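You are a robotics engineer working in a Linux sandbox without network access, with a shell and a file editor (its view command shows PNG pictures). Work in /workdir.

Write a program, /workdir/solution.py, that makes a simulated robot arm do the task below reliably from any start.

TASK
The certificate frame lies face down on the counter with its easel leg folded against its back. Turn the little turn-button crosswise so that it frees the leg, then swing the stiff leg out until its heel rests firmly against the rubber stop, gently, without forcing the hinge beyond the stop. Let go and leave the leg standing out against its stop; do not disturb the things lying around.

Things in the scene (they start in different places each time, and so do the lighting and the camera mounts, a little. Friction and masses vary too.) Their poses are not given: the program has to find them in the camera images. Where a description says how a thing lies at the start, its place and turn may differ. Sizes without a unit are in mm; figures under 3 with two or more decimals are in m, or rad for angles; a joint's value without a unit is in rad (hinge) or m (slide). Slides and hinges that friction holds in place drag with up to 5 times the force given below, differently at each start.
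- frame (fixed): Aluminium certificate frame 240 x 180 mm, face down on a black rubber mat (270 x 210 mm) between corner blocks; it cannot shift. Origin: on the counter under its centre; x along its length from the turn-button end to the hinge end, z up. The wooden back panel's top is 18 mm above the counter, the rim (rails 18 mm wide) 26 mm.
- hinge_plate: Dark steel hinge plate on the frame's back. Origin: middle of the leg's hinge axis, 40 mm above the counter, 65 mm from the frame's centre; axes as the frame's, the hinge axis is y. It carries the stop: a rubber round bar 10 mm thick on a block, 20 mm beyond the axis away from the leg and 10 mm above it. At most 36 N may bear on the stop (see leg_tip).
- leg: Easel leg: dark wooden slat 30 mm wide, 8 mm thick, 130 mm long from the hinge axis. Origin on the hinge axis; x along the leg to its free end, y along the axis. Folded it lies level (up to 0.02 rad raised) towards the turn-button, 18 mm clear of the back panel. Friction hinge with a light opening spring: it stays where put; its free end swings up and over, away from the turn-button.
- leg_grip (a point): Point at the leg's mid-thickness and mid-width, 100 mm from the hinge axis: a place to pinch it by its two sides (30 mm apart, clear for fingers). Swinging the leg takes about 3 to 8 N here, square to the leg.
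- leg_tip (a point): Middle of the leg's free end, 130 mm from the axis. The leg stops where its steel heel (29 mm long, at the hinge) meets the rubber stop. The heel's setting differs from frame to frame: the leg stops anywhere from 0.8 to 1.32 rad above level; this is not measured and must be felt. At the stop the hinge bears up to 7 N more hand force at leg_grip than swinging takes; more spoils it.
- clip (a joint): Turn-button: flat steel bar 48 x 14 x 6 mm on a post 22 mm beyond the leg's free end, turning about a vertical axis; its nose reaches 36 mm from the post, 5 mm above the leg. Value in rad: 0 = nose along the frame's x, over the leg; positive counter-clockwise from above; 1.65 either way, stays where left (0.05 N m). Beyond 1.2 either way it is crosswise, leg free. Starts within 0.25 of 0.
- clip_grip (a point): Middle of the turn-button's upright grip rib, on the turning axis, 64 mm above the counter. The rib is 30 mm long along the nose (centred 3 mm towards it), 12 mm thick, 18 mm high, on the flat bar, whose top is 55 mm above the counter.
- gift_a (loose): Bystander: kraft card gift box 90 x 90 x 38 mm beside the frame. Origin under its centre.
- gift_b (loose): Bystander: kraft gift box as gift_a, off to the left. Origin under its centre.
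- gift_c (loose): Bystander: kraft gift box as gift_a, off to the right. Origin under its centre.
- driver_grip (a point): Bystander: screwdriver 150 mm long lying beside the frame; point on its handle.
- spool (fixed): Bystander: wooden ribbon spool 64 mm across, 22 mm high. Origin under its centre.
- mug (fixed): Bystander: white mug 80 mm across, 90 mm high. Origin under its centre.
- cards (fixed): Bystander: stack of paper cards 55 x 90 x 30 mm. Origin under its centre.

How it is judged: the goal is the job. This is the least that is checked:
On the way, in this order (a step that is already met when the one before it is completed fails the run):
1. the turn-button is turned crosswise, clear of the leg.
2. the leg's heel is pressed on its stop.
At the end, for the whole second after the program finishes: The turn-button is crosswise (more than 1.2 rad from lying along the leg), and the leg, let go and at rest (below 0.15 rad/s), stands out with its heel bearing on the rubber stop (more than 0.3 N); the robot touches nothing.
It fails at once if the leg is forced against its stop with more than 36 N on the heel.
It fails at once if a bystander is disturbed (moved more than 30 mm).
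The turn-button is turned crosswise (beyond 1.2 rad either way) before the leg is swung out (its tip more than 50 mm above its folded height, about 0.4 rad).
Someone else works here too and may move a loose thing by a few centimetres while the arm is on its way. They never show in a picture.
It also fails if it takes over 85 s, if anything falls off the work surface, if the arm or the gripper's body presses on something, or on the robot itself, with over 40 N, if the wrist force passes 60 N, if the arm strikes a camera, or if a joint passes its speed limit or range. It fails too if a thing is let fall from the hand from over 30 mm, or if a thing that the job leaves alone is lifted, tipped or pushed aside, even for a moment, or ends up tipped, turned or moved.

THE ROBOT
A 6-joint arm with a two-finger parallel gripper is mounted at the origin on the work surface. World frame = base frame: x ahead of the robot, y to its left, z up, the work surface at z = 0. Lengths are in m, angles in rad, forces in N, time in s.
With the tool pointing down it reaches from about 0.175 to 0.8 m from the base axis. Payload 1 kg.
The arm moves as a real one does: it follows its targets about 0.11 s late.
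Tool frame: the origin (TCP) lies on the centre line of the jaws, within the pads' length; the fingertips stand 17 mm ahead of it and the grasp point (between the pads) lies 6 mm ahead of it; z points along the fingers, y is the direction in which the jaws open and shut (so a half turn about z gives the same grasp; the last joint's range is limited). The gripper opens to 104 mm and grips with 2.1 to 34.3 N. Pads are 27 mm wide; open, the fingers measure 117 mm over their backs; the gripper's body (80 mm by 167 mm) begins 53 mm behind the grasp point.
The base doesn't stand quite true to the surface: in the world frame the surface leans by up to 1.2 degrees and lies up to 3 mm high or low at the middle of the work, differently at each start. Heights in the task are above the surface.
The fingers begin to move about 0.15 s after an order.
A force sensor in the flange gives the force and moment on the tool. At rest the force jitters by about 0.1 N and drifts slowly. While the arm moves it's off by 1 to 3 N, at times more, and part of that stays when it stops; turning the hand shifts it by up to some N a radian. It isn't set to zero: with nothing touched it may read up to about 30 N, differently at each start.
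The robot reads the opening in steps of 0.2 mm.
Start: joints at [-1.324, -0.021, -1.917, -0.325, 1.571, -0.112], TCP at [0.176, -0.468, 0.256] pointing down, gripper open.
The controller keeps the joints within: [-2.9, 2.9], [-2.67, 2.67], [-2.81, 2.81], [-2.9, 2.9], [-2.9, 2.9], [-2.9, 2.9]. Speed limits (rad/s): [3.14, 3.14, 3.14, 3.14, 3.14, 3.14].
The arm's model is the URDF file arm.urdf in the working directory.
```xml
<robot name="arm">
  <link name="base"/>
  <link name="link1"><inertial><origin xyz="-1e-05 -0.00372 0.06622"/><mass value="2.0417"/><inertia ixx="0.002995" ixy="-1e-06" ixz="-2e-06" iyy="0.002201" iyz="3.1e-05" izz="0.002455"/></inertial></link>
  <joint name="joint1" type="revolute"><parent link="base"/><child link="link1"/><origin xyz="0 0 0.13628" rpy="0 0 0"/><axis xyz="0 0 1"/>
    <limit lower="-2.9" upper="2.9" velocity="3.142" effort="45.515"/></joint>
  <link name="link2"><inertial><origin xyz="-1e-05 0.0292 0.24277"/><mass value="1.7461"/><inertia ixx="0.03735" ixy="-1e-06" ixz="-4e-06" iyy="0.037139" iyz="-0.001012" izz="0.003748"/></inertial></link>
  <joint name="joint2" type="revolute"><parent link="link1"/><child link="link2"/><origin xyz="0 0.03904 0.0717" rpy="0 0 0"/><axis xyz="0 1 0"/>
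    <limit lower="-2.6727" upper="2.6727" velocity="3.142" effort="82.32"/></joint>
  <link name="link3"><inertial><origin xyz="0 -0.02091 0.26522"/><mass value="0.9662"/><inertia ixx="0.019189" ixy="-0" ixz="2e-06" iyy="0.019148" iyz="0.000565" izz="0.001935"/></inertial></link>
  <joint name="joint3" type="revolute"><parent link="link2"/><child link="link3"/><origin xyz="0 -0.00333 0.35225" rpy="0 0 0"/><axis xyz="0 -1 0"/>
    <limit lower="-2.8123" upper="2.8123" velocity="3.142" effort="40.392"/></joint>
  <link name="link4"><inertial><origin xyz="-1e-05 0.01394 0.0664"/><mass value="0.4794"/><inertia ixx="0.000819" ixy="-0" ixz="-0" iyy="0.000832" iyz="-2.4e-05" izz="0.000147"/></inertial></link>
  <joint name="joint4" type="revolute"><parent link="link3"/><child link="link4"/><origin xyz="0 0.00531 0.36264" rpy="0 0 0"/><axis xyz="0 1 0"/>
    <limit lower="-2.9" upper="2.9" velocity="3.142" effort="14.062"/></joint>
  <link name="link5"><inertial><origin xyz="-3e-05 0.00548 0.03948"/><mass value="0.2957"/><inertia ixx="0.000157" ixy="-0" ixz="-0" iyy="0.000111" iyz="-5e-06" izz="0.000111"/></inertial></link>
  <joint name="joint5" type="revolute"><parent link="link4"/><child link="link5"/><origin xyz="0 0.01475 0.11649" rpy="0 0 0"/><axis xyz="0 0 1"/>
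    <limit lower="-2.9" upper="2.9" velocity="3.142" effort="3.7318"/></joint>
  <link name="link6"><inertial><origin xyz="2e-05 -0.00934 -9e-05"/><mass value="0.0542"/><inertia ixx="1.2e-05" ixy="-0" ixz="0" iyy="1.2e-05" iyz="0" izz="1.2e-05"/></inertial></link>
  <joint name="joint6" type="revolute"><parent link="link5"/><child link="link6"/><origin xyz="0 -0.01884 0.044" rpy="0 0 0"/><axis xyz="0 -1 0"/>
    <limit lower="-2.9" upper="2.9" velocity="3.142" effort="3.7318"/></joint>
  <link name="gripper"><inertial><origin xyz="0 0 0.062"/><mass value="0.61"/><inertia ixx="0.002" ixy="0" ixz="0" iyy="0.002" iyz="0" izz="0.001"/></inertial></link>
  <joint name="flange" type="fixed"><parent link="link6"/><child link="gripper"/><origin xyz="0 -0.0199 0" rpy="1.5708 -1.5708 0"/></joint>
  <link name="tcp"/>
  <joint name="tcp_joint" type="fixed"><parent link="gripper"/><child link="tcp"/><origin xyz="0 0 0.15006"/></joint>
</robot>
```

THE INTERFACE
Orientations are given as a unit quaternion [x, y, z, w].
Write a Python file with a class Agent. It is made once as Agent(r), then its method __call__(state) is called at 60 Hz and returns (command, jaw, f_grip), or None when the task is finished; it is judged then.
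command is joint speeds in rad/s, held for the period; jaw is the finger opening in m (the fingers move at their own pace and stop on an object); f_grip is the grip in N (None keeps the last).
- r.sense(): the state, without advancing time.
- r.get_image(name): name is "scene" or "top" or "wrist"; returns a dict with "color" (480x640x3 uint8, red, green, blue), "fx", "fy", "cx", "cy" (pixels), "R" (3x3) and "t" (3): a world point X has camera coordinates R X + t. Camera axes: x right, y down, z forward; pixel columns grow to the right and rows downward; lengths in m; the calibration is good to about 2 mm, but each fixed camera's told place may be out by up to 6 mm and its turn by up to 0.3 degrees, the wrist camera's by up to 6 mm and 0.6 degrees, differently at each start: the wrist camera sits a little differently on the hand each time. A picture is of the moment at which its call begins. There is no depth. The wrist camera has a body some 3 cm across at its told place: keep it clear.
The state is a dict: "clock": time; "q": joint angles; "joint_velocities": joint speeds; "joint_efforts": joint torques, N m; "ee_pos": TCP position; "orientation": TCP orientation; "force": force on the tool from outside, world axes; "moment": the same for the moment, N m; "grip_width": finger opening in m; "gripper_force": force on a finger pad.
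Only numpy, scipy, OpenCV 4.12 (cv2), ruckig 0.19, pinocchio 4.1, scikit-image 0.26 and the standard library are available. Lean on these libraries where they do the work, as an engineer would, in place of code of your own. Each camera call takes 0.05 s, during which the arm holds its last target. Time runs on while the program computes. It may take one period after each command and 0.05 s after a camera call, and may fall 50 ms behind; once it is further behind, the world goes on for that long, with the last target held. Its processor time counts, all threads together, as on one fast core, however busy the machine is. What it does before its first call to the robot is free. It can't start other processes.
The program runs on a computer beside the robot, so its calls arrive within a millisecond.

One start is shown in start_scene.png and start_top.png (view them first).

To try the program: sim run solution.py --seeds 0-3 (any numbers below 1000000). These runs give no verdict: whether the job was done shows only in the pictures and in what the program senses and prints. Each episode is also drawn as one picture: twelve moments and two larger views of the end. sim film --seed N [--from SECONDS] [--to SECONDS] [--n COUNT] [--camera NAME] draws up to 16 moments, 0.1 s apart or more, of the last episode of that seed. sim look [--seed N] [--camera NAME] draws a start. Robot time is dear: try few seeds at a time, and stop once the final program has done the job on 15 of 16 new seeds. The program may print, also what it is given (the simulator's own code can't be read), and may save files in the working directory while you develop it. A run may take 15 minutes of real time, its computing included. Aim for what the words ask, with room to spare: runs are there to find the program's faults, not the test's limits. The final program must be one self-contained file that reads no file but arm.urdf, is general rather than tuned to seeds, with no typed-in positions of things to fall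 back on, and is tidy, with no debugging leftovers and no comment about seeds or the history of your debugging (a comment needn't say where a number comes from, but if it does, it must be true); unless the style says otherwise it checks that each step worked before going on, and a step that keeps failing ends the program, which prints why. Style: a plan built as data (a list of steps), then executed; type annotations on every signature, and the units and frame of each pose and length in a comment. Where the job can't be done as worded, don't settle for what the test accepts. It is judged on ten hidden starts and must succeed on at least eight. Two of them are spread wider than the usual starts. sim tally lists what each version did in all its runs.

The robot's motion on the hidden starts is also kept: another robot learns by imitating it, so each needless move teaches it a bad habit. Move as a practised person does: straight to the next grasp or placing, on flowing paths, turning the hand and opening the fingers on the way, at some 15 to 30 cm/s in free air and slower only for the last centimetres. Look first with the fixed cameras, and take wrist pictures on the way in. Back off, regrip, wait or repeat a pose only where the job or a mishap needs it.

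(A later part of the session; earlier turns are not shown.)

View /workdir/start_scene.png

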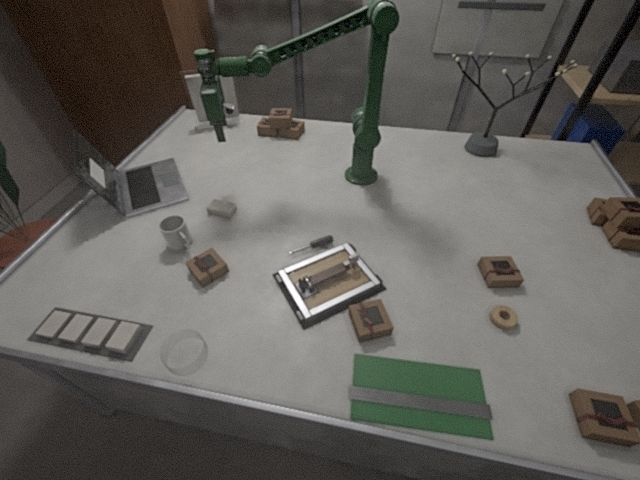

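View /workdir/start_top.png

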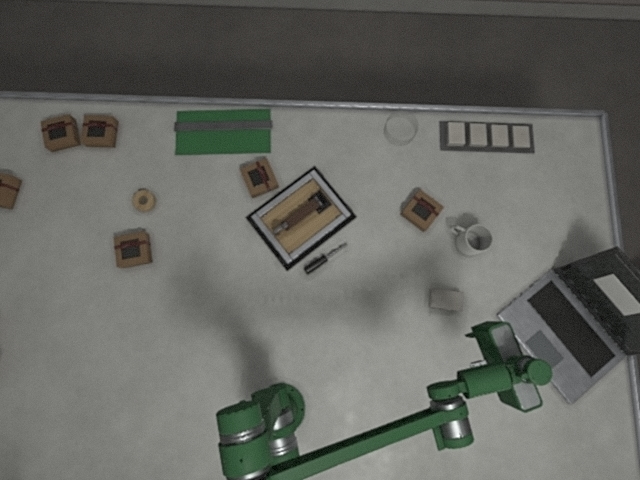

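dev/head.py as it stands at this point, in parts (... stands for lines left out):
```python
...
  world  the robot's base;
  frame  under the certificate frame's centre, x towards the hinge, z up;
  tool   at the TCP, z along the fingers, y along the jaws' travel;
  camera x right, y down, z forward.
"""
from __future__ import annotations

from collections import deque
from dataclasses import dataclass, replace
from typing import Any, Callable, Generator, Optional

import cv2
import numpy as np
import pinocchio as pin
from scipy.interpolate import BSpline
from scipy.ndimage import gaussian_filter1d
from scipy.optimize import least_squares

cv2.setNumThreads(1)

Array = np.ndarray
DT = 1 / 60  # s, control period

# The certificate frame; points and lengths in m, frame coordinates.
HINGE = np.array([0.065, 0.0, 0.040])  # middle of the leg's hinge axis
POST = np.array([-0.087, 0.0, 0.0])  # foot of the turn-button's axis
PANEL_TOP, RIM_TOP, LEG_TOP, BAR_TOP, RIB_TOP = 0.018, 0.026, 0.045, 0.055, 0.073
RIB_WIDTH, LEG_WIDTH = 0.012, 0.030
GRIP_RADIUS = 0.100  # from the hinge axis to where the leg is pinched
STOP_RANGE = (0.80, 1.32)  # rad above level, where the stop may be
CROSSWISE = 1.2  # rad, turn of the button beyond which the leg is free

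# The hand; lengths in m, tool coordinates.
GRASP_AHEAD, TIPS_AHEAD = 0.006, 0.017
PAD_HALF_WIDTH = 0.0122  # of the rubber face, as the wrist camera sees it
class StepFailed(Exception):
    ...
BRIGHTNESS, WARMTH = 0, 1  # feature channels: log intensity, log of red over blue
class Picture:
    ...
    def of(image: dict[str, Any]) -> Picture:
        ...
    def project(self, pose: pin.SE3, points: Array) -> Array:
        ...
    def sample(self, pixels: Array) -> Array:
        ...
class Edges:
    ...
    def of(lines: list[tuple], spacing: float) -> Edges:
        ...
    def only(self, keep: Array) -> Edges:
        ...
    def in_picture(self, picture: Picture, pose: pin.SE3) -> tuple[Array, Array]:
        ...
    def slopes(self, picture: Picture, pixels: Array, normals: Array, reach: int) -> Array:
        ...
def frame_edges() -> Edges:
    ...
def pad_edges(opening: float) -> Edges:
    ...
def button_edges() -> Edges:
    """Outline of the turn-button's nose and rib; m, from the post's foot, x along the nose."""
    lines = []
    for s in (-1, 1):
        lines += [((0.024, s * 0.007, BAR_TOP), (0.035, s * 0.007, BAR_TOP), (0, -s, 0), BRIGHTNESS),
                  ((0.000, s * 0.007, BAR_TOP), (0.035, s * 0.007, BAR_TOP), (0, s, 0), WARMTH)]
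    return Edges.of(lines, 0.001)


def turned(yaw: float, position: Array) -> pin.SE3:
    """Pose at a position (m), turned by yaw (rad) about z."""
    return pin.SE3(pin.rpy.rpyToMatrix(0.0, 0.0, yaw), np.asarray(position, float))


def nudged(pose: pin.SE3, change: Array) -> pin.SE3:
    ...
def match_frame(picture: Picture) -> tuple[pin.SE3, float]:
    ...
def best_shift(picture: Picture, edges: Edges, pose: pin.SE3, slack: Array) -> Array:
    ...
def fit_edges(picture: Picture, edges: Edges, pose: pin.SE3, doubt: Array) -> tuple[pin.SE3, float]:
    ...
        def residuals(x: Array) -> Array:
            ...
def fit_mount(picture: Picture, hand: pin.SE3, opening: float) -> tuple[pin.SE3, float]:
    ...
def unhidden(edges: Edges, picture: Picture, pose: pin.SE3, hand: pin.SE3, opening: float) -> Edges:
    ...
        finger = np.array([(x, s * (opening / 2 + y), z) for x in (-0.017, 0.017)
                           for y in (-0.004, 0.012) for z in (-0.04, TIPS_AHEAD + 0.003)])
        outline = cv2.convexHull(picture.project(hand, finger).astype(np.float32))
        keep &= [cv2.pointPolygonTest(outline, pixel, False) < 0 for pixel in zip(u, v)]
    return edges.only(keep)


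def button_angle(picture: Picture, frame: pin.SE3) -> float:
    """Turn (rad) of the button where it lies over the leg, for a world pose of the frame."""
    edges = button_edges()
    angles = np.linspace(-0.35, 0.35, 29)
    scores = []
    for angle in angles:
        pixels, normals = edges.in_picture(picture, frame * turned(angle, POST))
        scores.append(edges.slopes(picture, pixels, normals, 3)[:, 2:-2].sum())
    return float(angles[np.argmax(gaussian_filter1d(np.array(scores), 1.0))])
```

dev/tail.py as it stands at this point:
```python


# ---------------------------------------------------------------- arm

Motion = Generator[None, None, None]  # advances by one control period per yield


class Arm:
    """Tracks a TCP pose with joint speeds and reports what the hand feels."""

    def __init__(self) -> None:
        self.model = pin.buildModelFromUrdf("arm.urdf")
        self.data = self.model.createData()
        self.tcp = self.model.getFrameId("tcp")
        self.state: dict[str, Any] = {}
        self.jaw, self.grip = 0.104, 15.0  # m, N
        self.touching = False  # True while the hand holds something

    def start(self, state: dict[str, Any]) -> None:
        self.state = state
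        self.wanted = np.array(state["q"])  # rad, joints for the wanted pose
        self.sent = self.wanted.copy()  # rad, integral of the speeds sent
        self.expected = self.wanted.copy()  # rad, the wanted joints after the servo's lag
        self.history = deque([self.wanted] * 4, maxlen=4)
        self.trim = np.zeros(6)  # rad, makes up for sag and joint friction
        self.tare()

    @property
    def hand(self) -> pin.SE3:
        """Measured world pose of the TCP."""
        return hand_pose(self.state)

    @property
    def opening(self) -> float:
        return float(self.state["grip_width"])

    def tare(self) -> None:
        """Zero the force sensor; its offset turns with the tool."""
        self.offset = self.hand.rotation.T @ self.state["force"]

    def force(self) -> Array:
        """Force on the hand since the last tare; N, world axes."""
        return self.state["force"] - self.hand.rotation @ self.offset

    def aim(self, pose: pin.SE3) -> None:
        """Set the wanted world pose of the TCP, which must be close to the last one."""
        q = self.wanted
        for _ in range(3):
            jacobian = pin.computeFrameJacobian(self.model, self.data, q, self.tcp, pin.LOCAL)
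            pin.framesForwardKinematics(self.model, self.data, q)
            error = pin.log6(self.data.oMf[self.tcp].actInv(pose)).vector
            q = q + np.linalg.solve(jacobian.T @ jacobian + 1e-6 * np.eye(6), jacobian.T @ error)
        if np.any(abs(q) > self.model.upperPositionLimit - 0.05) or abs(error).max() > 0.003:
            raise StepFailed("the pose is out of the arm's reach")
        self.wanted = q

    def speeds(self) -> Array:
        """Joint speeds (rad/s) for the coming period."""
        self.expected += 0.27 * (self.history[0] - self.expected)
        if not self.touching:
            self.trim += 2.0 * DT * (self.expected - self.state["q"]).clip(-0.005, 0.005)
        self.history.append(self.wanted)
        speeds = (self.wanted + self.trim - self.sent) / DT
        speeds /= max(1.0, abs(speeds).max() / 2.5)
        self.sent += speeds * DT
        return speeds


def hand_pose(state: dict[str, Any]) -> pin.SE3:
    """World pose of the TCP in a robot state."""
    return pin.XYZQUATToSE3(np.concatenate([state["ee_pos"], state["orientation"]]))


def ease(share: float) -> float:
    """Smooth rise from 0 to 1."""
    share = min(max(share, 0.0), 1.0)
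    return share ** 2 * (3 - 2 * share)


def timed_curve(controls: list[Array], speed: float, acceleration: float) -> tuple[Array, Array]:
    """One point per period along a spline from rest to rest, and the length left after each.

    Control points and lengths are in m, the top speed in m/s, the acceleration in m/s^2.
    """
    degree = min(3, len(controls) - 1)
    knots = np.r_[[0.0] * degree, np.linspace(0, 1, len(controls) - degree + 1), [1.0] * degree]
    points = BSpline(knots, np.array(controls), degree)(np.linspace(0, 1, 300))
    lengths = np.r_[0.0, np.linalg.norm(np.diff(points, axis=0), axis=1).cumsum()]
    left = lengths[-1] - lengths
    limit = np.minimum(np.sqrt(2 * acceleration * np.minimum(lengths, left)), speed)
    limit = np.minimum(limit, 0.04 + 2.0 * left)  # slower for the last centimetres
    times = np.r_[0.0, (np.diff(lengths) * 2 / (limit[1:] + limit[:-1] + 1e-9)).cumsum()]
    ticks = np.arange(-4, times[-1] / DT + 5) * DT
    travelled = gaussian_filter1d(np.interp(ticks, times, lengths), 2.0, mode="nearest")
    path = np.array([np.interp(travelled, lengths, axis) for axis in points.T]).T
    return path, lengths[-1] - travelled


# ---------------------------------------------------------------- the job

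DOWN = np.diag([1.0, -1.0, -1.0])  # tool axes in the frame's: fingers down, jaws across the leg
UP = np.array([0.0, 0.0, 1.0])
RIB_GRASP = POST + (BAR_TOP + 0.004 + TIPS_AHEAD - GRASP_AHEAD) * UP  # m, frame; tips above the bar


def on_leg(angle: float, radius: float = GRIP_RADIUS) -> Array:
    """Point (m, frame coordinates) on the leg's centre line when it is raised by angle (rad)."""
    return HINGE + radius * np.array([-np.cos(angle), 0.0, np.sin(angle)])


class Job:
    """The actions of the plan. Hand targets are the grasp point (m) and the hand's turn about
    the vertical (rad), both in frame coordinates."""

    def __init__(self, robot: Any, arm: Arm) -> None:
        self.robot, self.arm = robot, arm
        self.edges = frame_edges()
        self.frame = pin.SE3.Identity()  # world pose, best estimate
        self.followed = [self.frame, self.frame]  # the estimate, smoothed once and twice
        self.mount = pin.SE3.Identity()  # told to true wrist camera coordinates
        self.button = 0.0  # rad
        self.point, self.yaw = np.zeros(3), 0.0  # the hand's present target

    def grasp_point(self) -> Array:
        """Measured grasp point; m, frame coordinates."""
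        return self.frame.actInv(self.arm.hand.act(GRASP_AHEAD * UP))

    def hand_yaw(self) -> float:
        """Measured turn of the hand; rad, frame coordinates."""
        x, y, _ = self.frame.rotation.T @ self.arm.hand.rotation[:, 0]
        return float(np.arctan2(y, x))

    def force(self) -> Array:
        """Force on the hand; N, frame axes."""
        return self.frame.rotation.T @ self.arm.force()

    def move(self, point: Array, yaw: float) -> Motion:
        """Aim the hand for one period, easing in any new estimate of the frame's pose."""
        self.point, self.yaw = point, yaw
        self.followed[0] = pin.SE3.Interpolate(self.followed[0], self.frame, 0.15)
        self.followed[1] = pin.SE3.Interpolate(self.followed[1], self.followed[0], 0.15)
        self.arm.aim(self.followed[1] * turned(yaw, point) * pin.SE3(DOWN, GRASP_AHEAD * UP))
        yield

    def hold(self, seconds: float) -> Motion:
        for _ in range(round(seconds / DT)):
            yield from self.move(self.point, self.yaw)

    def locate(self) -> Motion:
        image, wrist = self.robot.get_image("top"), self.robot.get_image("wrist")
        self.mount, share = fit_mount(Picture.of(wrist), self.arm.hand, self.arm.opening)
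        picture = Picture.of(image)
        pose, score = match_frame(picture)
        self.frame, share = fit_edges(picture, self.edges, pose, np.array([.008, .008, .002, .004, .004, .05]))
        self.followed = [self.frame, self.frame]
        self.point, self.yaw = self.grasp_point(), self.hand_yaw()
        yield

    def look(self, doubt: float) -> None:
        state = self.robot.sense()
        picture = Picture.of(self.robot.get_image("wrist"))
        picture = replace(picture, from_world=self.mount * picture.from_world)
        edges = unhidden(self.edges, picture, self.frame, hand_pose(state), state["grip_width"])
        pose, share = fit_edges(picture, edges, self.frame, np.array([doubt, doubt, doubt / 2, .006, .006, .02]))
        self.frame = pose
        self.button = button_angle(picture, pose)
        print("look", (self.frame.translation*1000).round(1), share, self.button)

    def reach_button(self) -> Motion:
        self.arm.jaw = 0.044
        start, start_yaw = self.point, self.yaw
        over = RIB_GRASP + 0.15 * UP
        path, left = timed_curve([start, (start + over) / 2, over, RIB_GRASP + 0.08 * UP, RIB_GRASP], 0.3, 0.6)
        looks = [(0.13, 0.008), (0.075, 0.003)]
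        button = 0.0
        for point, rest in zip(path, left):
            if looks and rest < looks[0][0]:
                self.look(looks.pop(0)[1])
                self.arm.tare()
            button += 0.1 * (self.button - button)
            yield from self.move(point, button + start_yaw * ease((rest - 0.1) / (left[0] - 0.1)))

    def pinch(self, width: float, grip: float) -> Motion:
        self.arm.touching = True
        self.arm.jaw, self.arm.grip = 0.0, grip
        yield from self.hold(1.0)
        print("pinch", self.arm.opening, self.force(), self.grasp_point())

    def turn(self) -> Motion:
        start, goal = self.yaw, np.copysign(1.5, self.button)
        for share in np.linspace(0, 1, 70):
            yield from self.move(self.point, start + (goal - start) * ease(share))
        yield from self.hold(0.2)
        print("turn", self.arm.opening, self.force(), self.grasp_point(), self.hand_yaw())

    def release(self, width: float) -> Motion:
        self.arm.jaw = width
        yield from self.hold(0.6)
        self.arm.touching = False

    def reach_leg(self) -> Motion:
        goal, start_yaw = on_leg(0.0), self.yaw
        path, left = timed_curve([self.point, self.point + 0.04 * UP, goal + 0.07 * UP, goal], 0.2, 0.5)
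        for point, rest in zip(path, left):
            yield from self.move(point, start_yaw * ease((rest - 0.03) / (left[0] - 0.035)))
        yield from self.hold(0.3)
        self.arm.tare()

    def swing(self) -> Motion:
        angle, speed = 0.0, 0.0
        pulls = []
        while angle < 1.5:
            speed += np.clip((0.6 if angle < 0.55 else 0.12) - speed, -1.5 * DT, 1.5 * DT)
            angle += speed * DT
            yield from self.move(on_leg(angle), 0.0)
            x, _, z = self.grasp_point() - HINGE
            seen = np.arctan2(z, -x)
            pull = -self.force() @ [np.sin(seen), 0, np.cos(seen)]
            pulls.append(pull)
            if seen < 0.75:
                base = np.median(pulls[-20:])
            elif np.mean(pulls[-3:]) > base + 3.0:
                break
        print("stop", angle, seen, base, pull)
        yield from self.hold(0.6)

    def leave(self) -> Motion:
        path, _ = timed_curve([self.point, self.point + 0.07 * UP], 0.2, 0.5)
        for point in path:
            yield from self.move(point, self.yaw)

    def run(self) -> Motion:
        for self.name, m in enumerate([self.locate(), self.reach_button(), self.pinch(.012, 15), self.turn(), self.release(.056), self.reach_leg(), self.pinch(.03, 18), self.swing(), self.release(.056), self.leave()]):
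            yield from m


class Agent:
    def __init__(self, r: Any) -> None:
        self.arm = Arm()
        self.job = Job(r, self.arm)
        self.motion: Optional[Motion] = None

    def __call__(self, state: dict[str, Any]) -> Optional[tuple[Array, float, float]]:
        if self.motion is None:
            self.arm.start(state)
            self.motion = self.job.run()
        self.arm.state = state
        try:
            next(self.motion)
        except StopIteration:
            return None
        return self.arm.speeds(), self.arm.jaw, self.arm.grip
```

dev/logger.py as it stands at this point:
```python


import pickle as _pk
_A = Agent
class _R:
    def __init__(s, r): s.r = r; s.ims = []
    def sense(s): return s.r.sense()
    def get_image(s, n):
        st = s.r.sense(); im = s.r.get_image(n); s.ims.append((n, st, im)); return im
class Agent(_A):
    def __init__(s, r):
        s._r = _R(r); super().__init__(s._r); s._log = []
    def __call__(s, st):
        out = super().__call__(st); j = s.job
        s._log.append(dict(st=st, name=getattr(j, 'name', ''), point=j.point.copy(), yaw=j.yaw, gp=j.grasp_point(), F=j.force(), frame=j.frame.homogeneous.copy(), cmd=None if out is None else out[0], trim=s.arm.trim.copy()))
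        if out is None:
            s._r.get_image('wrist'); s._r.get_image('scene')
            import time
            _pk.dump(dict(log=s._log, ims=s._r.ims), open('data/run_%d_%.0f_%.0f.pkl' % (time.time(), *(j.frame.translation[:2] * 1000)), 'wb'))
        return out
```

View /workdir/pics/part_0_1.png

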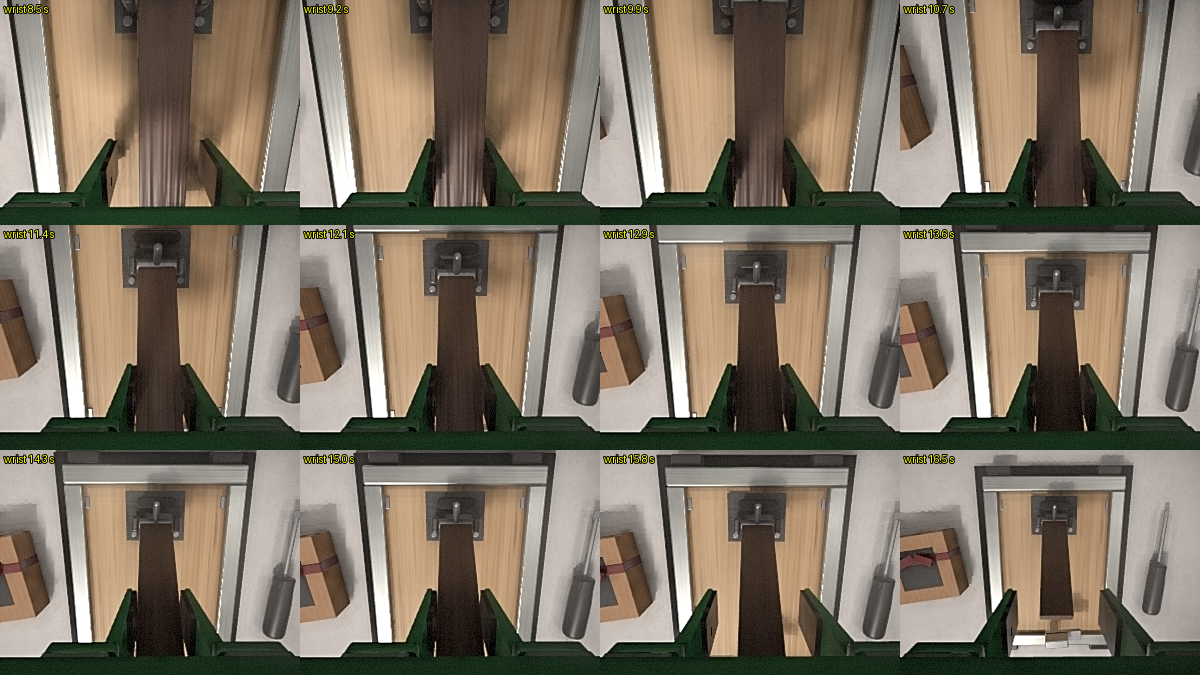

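```bash
cd /workdir; python - <<'E'
h=open('dev/head.py').read()
h=h.replace("from dataclasses import dataclass, replace\n","from dataclasses import dataclass, replace\nfrom functools import partial\n").replace("from collections import deque","from collections import Counter, deque")
h=h.replace("import pinocchio as pin\n","import pinocchio as pin\nfrom ruckig import InputParameter, OutputParameter, Ruckig\n")
h=h.replace("""PANEL_TOP, RIM_TOP, LEG_TOP, BAR_TOP, RIB_TOP = 0.018, 0.026, 0.045, 0.055, 0.073
RIB_WIDTH, LEG_WIDTH = 0.012, 0.030
""","""PANEL_TOP, RIM_TOP, LEG_TOP, BAR_TOP = 0.018, 0.026, 0.045, 0.055
RIB_WIDTH, LEG_WIDTH, LEG_LENGTH = 0.012, 0.030, 0.130
""")
h=h.replace('''"""Outline of the turn-button's nose and rib; m, from the post's foot, x along the nose."""''','''"""Sides of the turn-button's nose; m, from the post's foot, x along the nose."""''')
h=h.replace('''def turned(yaw''','''def leg_edges() -> Edges:
    """Sides and free end of the leg; m, from the hinge, in the frame's axes when folded."""
    y, end = LEG_WIDTH / 2, -LEG_LENGTH
    lines = [((-0.05, s * y, 0.004), (end, s * y, 0.004), (0, s, 0), BRIGHTNESS) for s in (-1, 1)]
    lines.append(((end, -y, -0.004), (end, y, -0.004), (-1, 0, -1), BRIGHTNESS))
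    return Edges.of(lines, 0.002)


def turned(yaw''')
a=h.index('def button_angle')
h=h[:a]+'''def joint_angle(picture: Picture, edges: Edges, joint: pin.SE3, axis: Array, angles: Array) -> float:
    """Which of the angles (rad) about the axis of a joint (world pose) best explains a picture."""
    scores = []
    for angle in angles:
        pixels, normals = edges.in_picture(picture, joint * pin.SE3(pin.exp3(angle * axis), np.zeros(3)))
        scores.append(edges.slopes(picture, pixels, normals, 3)[:, 2:-2].sum())
    return float(angles[np.argmax(gaussian_filter1d(np.array(scores), 1.0))])
'''
open('dev/head.py','w').write(h)

t=open('dev/tail.py').read()
t=t[:t.index('# ---------------------------------------------------------------- the job')]
t=t.replace('''        self.jaw, self.grip = 0.104, 15.0  # m, N
        self.touching = False  # True while the hand holds something

    def start(self, state: dict[str, Any]) -> None:
        self.state = state
        self.wanted = np.array(state["q"])  # rad, joints for the wanted pose
        self.sent = self.wanted.copy()  # rad, integral of the speeds sent
        self.expected = self.wanted.copy()  # rad, the wanted joints after the servo's lag
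        self.history = deque([self.wanted] * 4, maxlen=4)
        self.trim = np.zeros(6)  # rad, makes up for sag and joint friction
        self.tare()
''','''        self.jaw, self.grip = 0.104, 15.0  # m, N
        self.touching = False  # True while the hand holds something
        self.wanted = np.zeros(6)  # rad, joints for the wanted pose
        self.sent = np.zeros(6)  # rad, integral of the speeds sent
        self.history: deque[Array] = deque(maxlen=4)  # rad, wanted joints over the servo's delay
        self.expected = np.zeros(6)  # rad, the wanted joints after the servo's lag
        self.trim = np.zeros(6)  # rad, makes up for sag and joint friction
        self.readings: deque[Array] = deque(maxlen=6)  # N, tool axes
        self.offset = np.zeros(3)  # N, tool axes

    def observe(self, state: dict[str, Any]) -> None:
        if not self.state:
            self.wanted, self.sent, self.expected = (np.array(state["q"]) for _ in range(3))
            self.history.extend([self.wanted] * 4)
        self.state = state
        self.readings.append(self.hand.rotation.T @ state["force"])
''')
t=t.replace('''        self.offset = self.hand.rotation.T @ self.state["force"]
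''','''        self.offset = np.mean(self.readings, axis=0)
''').replace('''        """Force on the hand since the last tare; N, world axes."""
        return self.state["force"] - self.hand.rotation @ self.offset
''','''        """Force on the hand since the last tare, lightly smoothed; N, world axes."""
        return self.hand.rotation @ (np.mean(list(self.readings)[-4:], axis=0) - self.offset)
''').replace('''    def opening(self) -> float:
''','''    def opening(self) -> float:
        """Measured finger opening, m."""
''')
a=t.index('def ease');b=t.index('def timed_curve');t=t[:a]+t[b:]
t+='''class Turn:
    """An angle (rad) that runs smoothly to a goal, which may change on the way."""

    def __init__(self, angle: float) -> None:
        self.planner, self.now, self.next = Ruckig(1, DT), InputParameter(1), OutputParameter(1)
        self.now.current_position = [angle]
        self.now.max_acceleration, self.now.max_jerk = [6.0], [50.0]
        self.head_for(angle, 1.0)

    @property
    def angle(self) -> float:
        return self.now.current_position[0]

    @property
    def arrived(self) -> bool:
        return abs(self.angle - self.now.target_position[0]) < 1e-4

    def head_for(self, goal: float, rate: float) -> None:
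        """Set the goal (rad) and the top rate (rad/s)."""
        self.now.target_position, self.now.max_velocity = [goal], [rate]

    def advance(self) -> None:
        self.planner.update(self.now, self.next)
        self.next.pass_to_input(self.now)


# ---------------------------------------------------------------- the job

ACROSS, UP = np.array([0.0, 1.0, 0.0]), np.array([0.0, 0.0, 1.0])  # frame axes
# Tool pose relative to the grasp point (m, frame axes): fingers down, jaws across the leg.
HAND_DOWN = pin.SE3(np.diag([1.0, -1.0, -1.0]), GRASP_AHEAD * UP)
# Grasp point on the button's rib (m, frame coordinates), with the fingertips just above its bar.
RIB_GRASP = POST + (BAR_TOP + 0.004 + TIPS_AHEAD - GRASP_AHEAD) * UP
RIB_OPENING, LEG_OPENING = 0.044, 0.056  # m
BUTTON_TURN = 1.52  # rad
FORCE_LIMIT = 32.0  # N on the hand; more means that it is blocked

LIFT_RATE, FEEL_RATE, PRESS_RATE = 0.7, 0.15, 0.06  # rad/s of the leg
FEEL_FROM = 0.58  # rad; leaves room to learn the hinge's drag before the earliest stop
TOUCH_FORCE, PRESS_FORCE, SEATED_FORCE = 1.3, 3.2, 2.2  # N beyond the drag; the hinge bears 7
COMPLIANCE = 0.001  # m/s per N, how the hand gives way to a force


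def leg_axes(angle: float) -> Array:
    """Rows, in frame axes: along, across and square to the leg raised by angle (rad)."""
    cos, sin = np.cos(angle), np.sin(angle)
    return np.array([[-cos, 0.0, sin], ACROSS, [sin, 0.0, cos]])


def require(condition: bool, complaint: str) -> None:
    if not condition:
        raise StepFailed(complaint)


class Job:
    """The actions and checks that the plan is made of.

    The hand always points down; its target is the grasp point (m) and its turn about the
    vertical (rad), both in frame coordinates.
    """

    def __init__(self, robot: Any, arm: Arm) -> None:
        self.robot, self.arm = robot, arm
        self.frame_edges, self.button_edges, self.leg_edges = frame_edges(), button_edges(), leg_edges()
        self.mount = pin.SE3.Identity()  # told to true wrist camera coordinates
        self.frame = pin.SE3.Identity()  # world pose, best estimate
        self.followed = [self.frame, self.frame]  # that estimate, smoothed once and twice
        self.located = False
        self.button, self.leg = 0.0, 0.0  # rad, as last seen or felt
        self.drag = 0.0  # N at the grasp point that swinging the leg takes
        self.point, self.yaw = np.zeros(3), Turn(0.0)  # the hand's target

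    # -- sensing

    def grasp_point(self) -> Array:
        """Measured grasp point; m, frame coordinates."""
        return self.frame.actInv(self.arm.hand.act(np.array([0.0, 0.0, GRASP_AHEAD])))

    def hand_yaw(self) -> float:
        """Measured turn of the hand; rad, frame coordinates."""
        x, y, _ = self.frame.rotation.T @ self.arm.hand.rotation[:, 0]
        return float(np.arctan2(y, x))

    def feel_leg(self) -> Array:
        """Update the held leg's angle; returns the hand's force (N) on it, in leg axes."""
        x, _, z = self.grasp_point() - HINGE
        self.leg = float(np.arctan2(z, -x))
        return -leg_axes(self.leg) @ self.frame.rotation.T @ self.arm.force()

    def wrist_picture(self) -> Picture:
        picture = Picture.of(self.robot.get_image("wrist"))
        return replace(picture, from_world=self.mount * picture.from_world)

    def look_at_button(self, span: float) -> bool:
        """Refine the frame's pose, and the button's turn within span (rad) of its last value."""
        picture = self.wrist_picture()
        edges = unhidden(self.frame_edges, picture, self.frame, self.arm.hand, self.arm.opening)
        if len(edges.points) < 60:
            return False
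        doubt = np.array([0.008, 0.008, 0.004, 0.006, 0.006, 0.02])  # m, rad, frame axes
        pose, agreement = fit_edges(picture, edges, self.frame, doubt)
        if agreement < 0.55:
            return False
        self.frame = pose
        self.button = joint_angle(picture, self.button_edges, pose * turned(0.0, POST), UP,
                                  self.button + np.arange(-span, span + 0.01, 0.025))
        return True

    def look_at_leg(self) -> float:
        """The leg's angle (rad) in a wrist picture."""
        return joint_angle(self.wrist_picture(), self.leg_edges, self.frame * turned(0.0, HINGE),
                           ACROSS, np.arange(0.0, 1.5, 0.01))

    # -- moving

    def move(self, point: Array) -> Motion:
        """Aim the hand for one period, easing in any new estimate of the frame's pose."""
        self.point = point
        self.yaw.advance()
        self.followed[0] = pin.SE3.Interpolate(self.followed[0], self.frame, 0.15)
        self.followed[1] = pin.SE3.Interpolate(self.followed[1], self.followed[0], 0.15)
        self.arm.aim(self.followed[1] * turned(self.yaw.angle, point) * HAND_DOWN)
        yield
        require(np.linalg.norm(self.arm.force()) < FORCE_LIMIT, "the hand is blocked")

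    def hold(self, seconds: float) -> Motion:
        for _ in range(round(seconds / DT)):
            yield from self.move(self.point)

    def finish_turn(self) -> Motion:
        while not self.yaw.arrived:
            yield from self.move(self.point)

    def glide(self, controls: list[Array], speed: float) -> Motion:
        """Follow a curve shaped by control points (m, frame coordinates) at up to speed (m/s)."""
        for point in timed_curve([self.point, *controls], speed)[0]:
            yield from self.move(point)

    # -- actions

    def locate(self) -> Motion:
        """Calibrate the wrist camera on the fingers and find the frame with a fixed camera."""
        mount, agreement = fit_mount(Picture.of(self.robot.get_image("wrist")),
                                     self.arm.hand, self.arm.opening)
        if agreement > 0.7:
            self.mount = mount
        doubt = np.array([0.008, 0.008, 0.002, 0.004, 0.004, 0.05])  # m, rad, frame axes
        for camera in ("top", "scene"):
            picture = Picture.of(self.robot.get_image(camera))
            pose, score = match_frame(picture)
            self.frame, agreement = fit_edges(picture, self.frame_edges, pose, doubt)
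            self.located = score > 0.45 and agreement > 0.6
            if self.located:
                break
        self.point, self.yaw = self.grasp_point(), Turn(self.hand_yaw())
        self.followed = [self.arm.hand * (turned(self.yaw.angle, self.point) * HAND_DOWN).inverse()] * 2
        self.arm.tare()
        yield

    def reach_button(self) -> Motion:
        """Sweep over to the button and down around its rib, looking on the way in."""
        self.arm.jaw = RIB_OPENING
        over = RIB_GRASP + 0.15 * UP  # m, frame coordinates
        path, left = timed_curve([self.point, (self.point + over) / 2, over,
                                  RIB_GRASP + 0.08 * UP, RIB_GRASP], speed=0.28)
        turn_time = 0.55 * len(path) * DT
        self.yaw.head_for(self.button, max(0.5, abs(self.button - self.yaw.angle) / turn_time))
        look_at = [0.100, 0.075]  # m of path left; the second only if the first look fails
        for point, rest in zip(path, left):
            if look_at and rest < look_at[0]:
                if self.look_at_button(span=0.35):
                    look_at = []
                    self.yaw.head_for(self.button, 0.6)
                    self.arm.tare()
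                else:
                    look_at.pop(0)
                    require(bool(look_at), "the wrist camera does not recognise the frame")
            yield from self.move(point)
        yield from self.finish_turn()

    def pinch(self, grip: float) -> Motion:
        """Close the fingers with a force of grip (N)."""
        self.arm.jaw, self.arm.grip = 0.0, grip
        yield from self.hold(0.15)  # the fingers start late, and the arm settles meanwhile
        self.arm.tare()
        self.arm.touching = True
        for _ in range(round(1.0 / DT)):
            if self.arm.state["gripper_force"] > 0.8 * grip:
                break
            yield from self.move(self.point)
        yield from self.hold(0.05)

    def turn_button(self) -> Motion:
        """Turn the button crosswise, the short way if the last joint has room for it."""
        goal = np.copysign(BUTTON_TURN, self.button)
        if abs(self.arm.wanted[5] - (goal - self.yaw.angle)) > 2.6:
            goal = -goal
        self.yaw.head_for(goal, 1.6)
        yield from self.finish_turn()
        yield from self.hold(0.1)
        self.button = self.hand_yaw()

    def release(self) -> Motion:
        self.arm.jaw = LEG_OPENING
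        for _ in range(round(1.0 / DT)):
            if self.arm.opening > LEG_OPENING - 0.01:
                break
            yield from self.move(self.point)
        self.arm.touching = False

    def reach_leg(self) -> Motion:
        """Hop over the rib and down around the leg, turning the hand back on the way."""
        self.arm.tare()
        goal = HINGE + GRIP_RADIUS * leg_axes(self.leg)[0]  # m, frame coordinates
        self.yaw.head_for(0.0, 2.0)
        yield from self.glide([self.point + 0.045 * UP, goal + 0.075 * UP, goal], speed=0.11)
        yield from self.finish_turn()

    def swing_leg(self) -> Motion:
        """Raise the leg, which pivots between the pads, until its heel is felt on the stop."""
        angle, rate = self.leg, 0.0  # rad, rad/s of the hand's target about the hinge
        give = np.zeros(3)  # m, leg axes; keeps the hand from straining along or across the leg
        felt: list[tuple[float, float]] = []  # leg angle (rad) and pull (N) while feeling
        backing = angle > FEEL_FROM  # a leg picked up again goes back to where feeling starts
        resting = 0  # periods for which the pull has been kept up without moving
        while resting < 15:
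            force = self.feel_leg()
            pull = force[2]
            self.check_holding(LEG_WIDTH)
            require(self.leg < STOP_RANGE[1] + 0.18, "no stop was felt")
            backing = backing and angle > FEEL_FROM - 0.15
            if backing:
                wanted = -LIFT_RATE / 2
            elif angle < FEEL_FROM:
                wanted = LIFT_RATE
                self.arm.grip = min(max(self.arm.grip, 2.0 * pull), 34.0)
            else:
                if rate < 1.5 * FEEL_RATE:
                    felt.append((self.leg, pull))
                extra = self.beyond_drag(pull, felt)
                resting = resting + 1 if extra > (SEATED_FORCE if resting else PRESS_FORCE) else 0
                wanted = 0.0 if resting else PRESS_RATE if extra > TOUCH_FORCE else FEEL_RATE
            rate += np.clip(wanted - rate, -3.0 * DT, 2.0 * DT)
            angle += rate * DT
            give[:2] = (give[:2] - COMPLIANCE * force[:2] * DT).clip(-0.006, 0.006)
            yield from self.move(HINGE + (give + [GRIP_RADIUS, 0.0, 0.0]) @ leg_axes(angle))

    def beyond_drag(self, pull: float, felt: list[tuple[float, float]]) -> float:
        """How far a pull (N) exceeds the hinge's drag, learnt from the swing so far."""
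        if len(felt) < 20:
            return 0.0
        angles, pulls = np.array(felt).T
        end = max(self.leg - 0.08, STOP_RANGE[0] - 0.03)  # rad; the stop's own rise is left out
        before = (angles > end - 0.2) & (angles <= end)
        self.drag = float(np.median(pulls[before] if before.any() else pulls[:20]))
        return pull - self.drag

    def ease_off(self) -> Motion:
        """Take most of the load off, so that the arm does not spring when the fingers open."""
        for _ in range(round(0.35 / DT)):
            surplus = self.feel_leg() - [0.0, 0.0, 0.6 * self.drag]  # N, leg axes
            yield from self.move(self.point - COMPLIANCE * DT * surplus @ leg_axes(self.leg))

    def withdraw(self) -> Motion:
        yield from self.glide([self.point + 0.07 * UP], speed=0.2)
        yield from self.hold(0.15)

    def recover(self) -> Motion:
        """After a mishap: let go, rise, and look afresh at what the hand was working on."""
        if not self.located:
            return
        self.arm.tare()
        self.yaw.head_for(self.yaw.angle, 2.0)
        yield from self.release()
        self.arm.tare()
        height = max(self.point[2], 0.19)  # m, frame coordinates
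        yield from self.glide([np.array([*self.point[:2], height])], speed=0.2)
        self.yaw.head_for(0.0, 2.0)
        yield from self.finish_turn()
        yield from self.hold(0.2)
        if abs(self.button) > CROSSWISE:
            self.leg = self.look_at_leg()
        else:
            self.look_at_button(span=1.0)

    # -- checks

    def check_located(self) -> None:
        require(self.located, "no fixed camera shows the frame")

    def check_arrived(self) -> None:
        miss = np.linalg.norm(self.grasp_point() - self.point)  # m
        require(miss < 0.008, f"the hand is {miss * 1000:.0f} mm from its target")

    def check_holding(self, width: float) -> None:
        """The fingers must be shut on something of the given width (m)."""
        require(abs(self.arm.opening - width) < 0.003,
                f"the fingers are {self.arm.opening * 1000:.0f} mm apart, not {width * 1000:.0f}")

    def check_crosswise(self) -> None:
        self.check_holding(RIB_WIDTH)
        require(abs(self.button) > CROSSWISE + 0.15, f"the button turned only to {self.button:.2f} rad")

    def check_on_stop(self) -> None:
        require(self.leg > STOP_RANGE[0] - 0.05, f"the leg jammed at {self.leg:.2f} rad")

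    def check_open(self) -> None:
        require(self.arm.opening > LEG_OPENING - 0.012, "the fingers did not open")

    def check_standing(self) -> None:
        seen = self.look_at_leg()
        require(seen > self.leg - 0.2, f"the leg fell back from {self.leg:.2f} to {seen:.2f} rad")


# ---------------------------------------------------------------- the plan

@dataclass(frozen=True)
class Step:
    name: str
    action: Callable[[Job], Motion]
    check: Callable[[Job], None]  # raises StepFailed unless the action worked
    retry_from: str  # the step to go back to after a failure


FIND, BUTTON, LEG = "find the frame", "reach the button", "reach the leg"
HOLDING_RIB = partial(Job.check_holding, width=RIB_WIDTH)
HOLDING_LEG = partial(Job.check_holding, width=LEG_WIDTH)
PLAN = [
    Step(FIND, Job.locate, Job.check_located, FIND),
    Step(BUTTON, Job.reach_button, Job.check_arrived, BUTTON),
    Step("pinch the button's rib", partial(Job.pinch, grip=22.0), HOLDING_RIB, BUTTON),
    Step("turn the button crosswise", Job.turn_button, Job.check_crosswise, BUTTON),
    Step("let go of the button", Job.release, Job.check_open, LEG),
    Step(LEG, Job.reach_leg, Job.check_arrived, LEG),
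    Step("pinch the leg", partial(Job.pinch, grip=18.0), HOLDING_LEG, LEG),
    Step("swing the leg onto its stop", Job.swing_leg, Job.check_on_stop, LEG),
    Step("ease off", Job.ease_off, HOLDING_LEG, LEG),
    Step("let go of the leg", Job.release, Job.check_open, LEG),
    Step("withdraw", Job.withdraw, Job.check_standing, LEG),
]
TRIES = 3  # failures of one step that end the program


def execute(plan: list[Step], job: Job) -> Motion:
    """Run the steps in order, going back after a failure until a step has used up its tries."""
    names = [step.name for step in plan]
    failures: Counter[str] = Counter()
    index, mishap = 0, False
    while index < len(plan):
        step = plan[index]
        try:
            if mishap:
                yield from job.recover()
            yield from step.action(job)
            step.check(job)
            index, mishap = index + 1, False
        except StepFailed as why:
            failures[step.name] += 1
            if failures[step.name] == TRIES:
                print(f"Giving up: could not {step.name}: {why}.")
                return
            print(f"Could not {step.name}: {why}. Trying again.")
            index, mishap = names.index(step.retry_from), True
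    print(f"Done: button at {job.button:.2f} rad, leg on its stop at about {job.leg:.2f} rad.")


class Agent:
    def __init__(self, r: Any) -> None:
        self.arm = Arm()
        self.job = Job(r, self.arm)
        self.motion = execute(PLAN, self.job)

    def __call__(self, state: dict[str, Any]) -> Optional[tuple[Array, float, float]]:
        self.arm.observe(state)
        try:
            next(self.motion)
        except StopIteration:
            return None
        return self.arm.speeds(), self.arm.jaw, self.arm.grip
'''
t=t.replace("def timed_curve(controls: list[Array], speed: float, acceleration: float) -> tuple[Array, Array]:","def timed_curve(controls: list[Array], speed: float) -> tuple[Array, Array]:").replace('''    Control points and lengths are in m, the top speed in m/s, the acceleration in m/s^2.
    """
''','''    Control points and lengths are in m, the top speed in m/s.
    """
    acceleration = 0.6  # m/s^2
''')
open('solution.py','w').write(h+t)
E
cat > dev/logger.py <<'E'


import pickle as _pk
_A = Agent
class _R:
    def __init__(s, r): s.r = r; s.ims = []
    def sense(s): return s.r.sense()
    def get_image(s, n):
        st = s.r.sense(); im = s.r.get_image(n); s.ims.append((n, st, im)); return im
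class Agent(_A):
    def __init__(s, r):
        s._r = _R(r); super().__init__(s._r); s._log = []; s._n = 0; s._extra = 0; s._last = 0
    def __call__(s, st):
        j = s.job
        out = super().__call__(st) if not s._extra else None
        fr = s.motion.gi_frame
        name = fr.f_locals.get('index', 0) if fr else 11
        if name == 9 and s._last == 8: s._r.get_image('wrist')
        s._last = name
        s._log.append(dict(st=st, name=name, point=j.point.copy(), yaw=j.yaw.angle, gp=j.grasp_point(), F=j.frame.rotation.T@s.arm.force(), frame=j.frame.homogeneous.copy(), cmd=np.zeros(6) if out is None else out[0], drag=j.drag, leg=j.leg, grip=s.arm.grip))
        if out is None:
            s._extra += 1
            if s._extra < 70: return np.zeros(6), s.arm.jaw, None
            s._r.get_image('wrist')
            import time
            _pk.dump(dict(log=s._log, ims=s._r.ims, mount=j.mount.homogeneous.copy()), open('data/run_%d_%.0f_%.0f.pkl' % (time.time(), *(j.frame.translation[:2] * 1000)), 'wb'))
        return out
E
cat > dev/clear.py <<'E'
import sys;sys.path.insert(0,'.')
from solution import *
goal=HINGE+GRIP_RADIUS*leg_axes(0)[0];p=RIB_GRASP
path,_=timed_curve([p,p+.045*UP,goal+.075*UP,goal],.11);y=Turn(1.52);y.head_for(0,2)
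F=np.array([(x,s*(.028+b),z) for x in np.linspace(-.0135,.0135,8) for s in(-1,1) for b in(0,.004,.008) for z in np.linspace(-.011,.02,6)])
def dist(P,lo,hi): return np.linalg.norm(np.maximum(np.maximum(np.array(lo)-P,P-np.array(hi)),0),axis=1).min()*1000
for i,q in enumerate(path):
    y.advance();P=F@pin.rpy.rpyToMatrix(0,0,y.angle).T+q
    if i%5==0:print(i,(q*1000).round(),round(y.angle,2),'rib %.1f bar %.1f leg %.1f'%(dist(P,(-.093,-.012,.055),(-.081,.018,.073)),dist(P,(-.094,-.012,.049),(-.08,.036,.055)),dist(P,(-.065,-.015,.036),(.065,.015,.046))))
E
python dev/clear.py; cat solution.py dev/logger.py > dev/try2.py; sim run dev/try2.py --seeds 2-3; python dev/plot.py 2
```

View /workdir/z.png

```text
0 [-87.   0.  70.] 1.52 rib 21.3 bar 20.7 leg 13.0
5 [-87.   0.  70.] 1.51 rib 21.2 bar 20.6 leg 13.4
10 [-87.   0.  73.] 1.47 rib 20.4 bar 20.8 leg 16.3
15 [-86.   0.  80.] 1.39 rib 18.1 bar 22.2 leg 23.2
20 [-83.   0.  89.] 1.26 rib 14.0 bar 25.5 leg 31.7
25 [-78.   0.  96.] 1.11 rib 13.5 bar 30.1 leg 39.0
30 [-70.   0. 100.] 0.94 rib 16.3 bar 34.3 leg 43.3
35 [-61.   0. 100.] 0.77 rib 15.9 bar 33.9 leg 42.9
40 [-53.   0.  95.] 0.61 rib 11.4 bar 29.4 leg 38.4
45 [-47.   0.  89.] 0.44 rib 11.0 bar 23.4 leg 31.9
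50 [-42.   0.  81.] 0.28 rib 18.9 bar 20.9 leg 25.0
55 [-39.   0.  72.] 0.15 rib 25.6 bar 23.1 leg 18.6
60 [-37.   0.  64.] 0.06 rib 30.1 bar 27.2 leg 14.2
65 [-36.   0.  58.] 0.01 rib 32.6 bar 30.0 leg 12.8
70 [-35.   0.  52.] 0.0 rib 33.5 bar 31.0 leg 13.0
75 [-35.   0.  47.] 0.0 rib 33.9 bar 31.3 leg 13.0
80 [-35.   0.  43.] 0.0 rib 34.0 bar 31.5 leg 13.0
85 [-35.   0.  40.] 0.0 rib 34.0 bar 31.5 leg 13.0
90 [-35.   0.  40.] 0.0 rib 34.0 bar 31.5 leg 13.0
seed 2: ran (18.85 s, 0.1 s of it while the program computed)
  peaks (forces smoothed over 0.04 s; joint_speed as a share of its limit): {'wrist_N': 12.21, 'joint_speed': 0.62}
  printed:
    Done: button at 1.51 rad, leg on its stop at about 1.41 rad.
seed 3: ran (17.5 s, 0.2 s of it while the program computed)
  peaks (forces smoothed over 0.04 s; joint_speed as a share of its limit): {'wrist_N': 18.09, 'joint_speed': 0.64}
  printed:
    Done: button at -1.51 rad, leg on its stop at about 1.25 rad.
seed 2 drawn, picture: /workdir/pics/film_13_2.png
seed 3 drawn, picture: /workdir/pics/film_13_3.png
2 run
```

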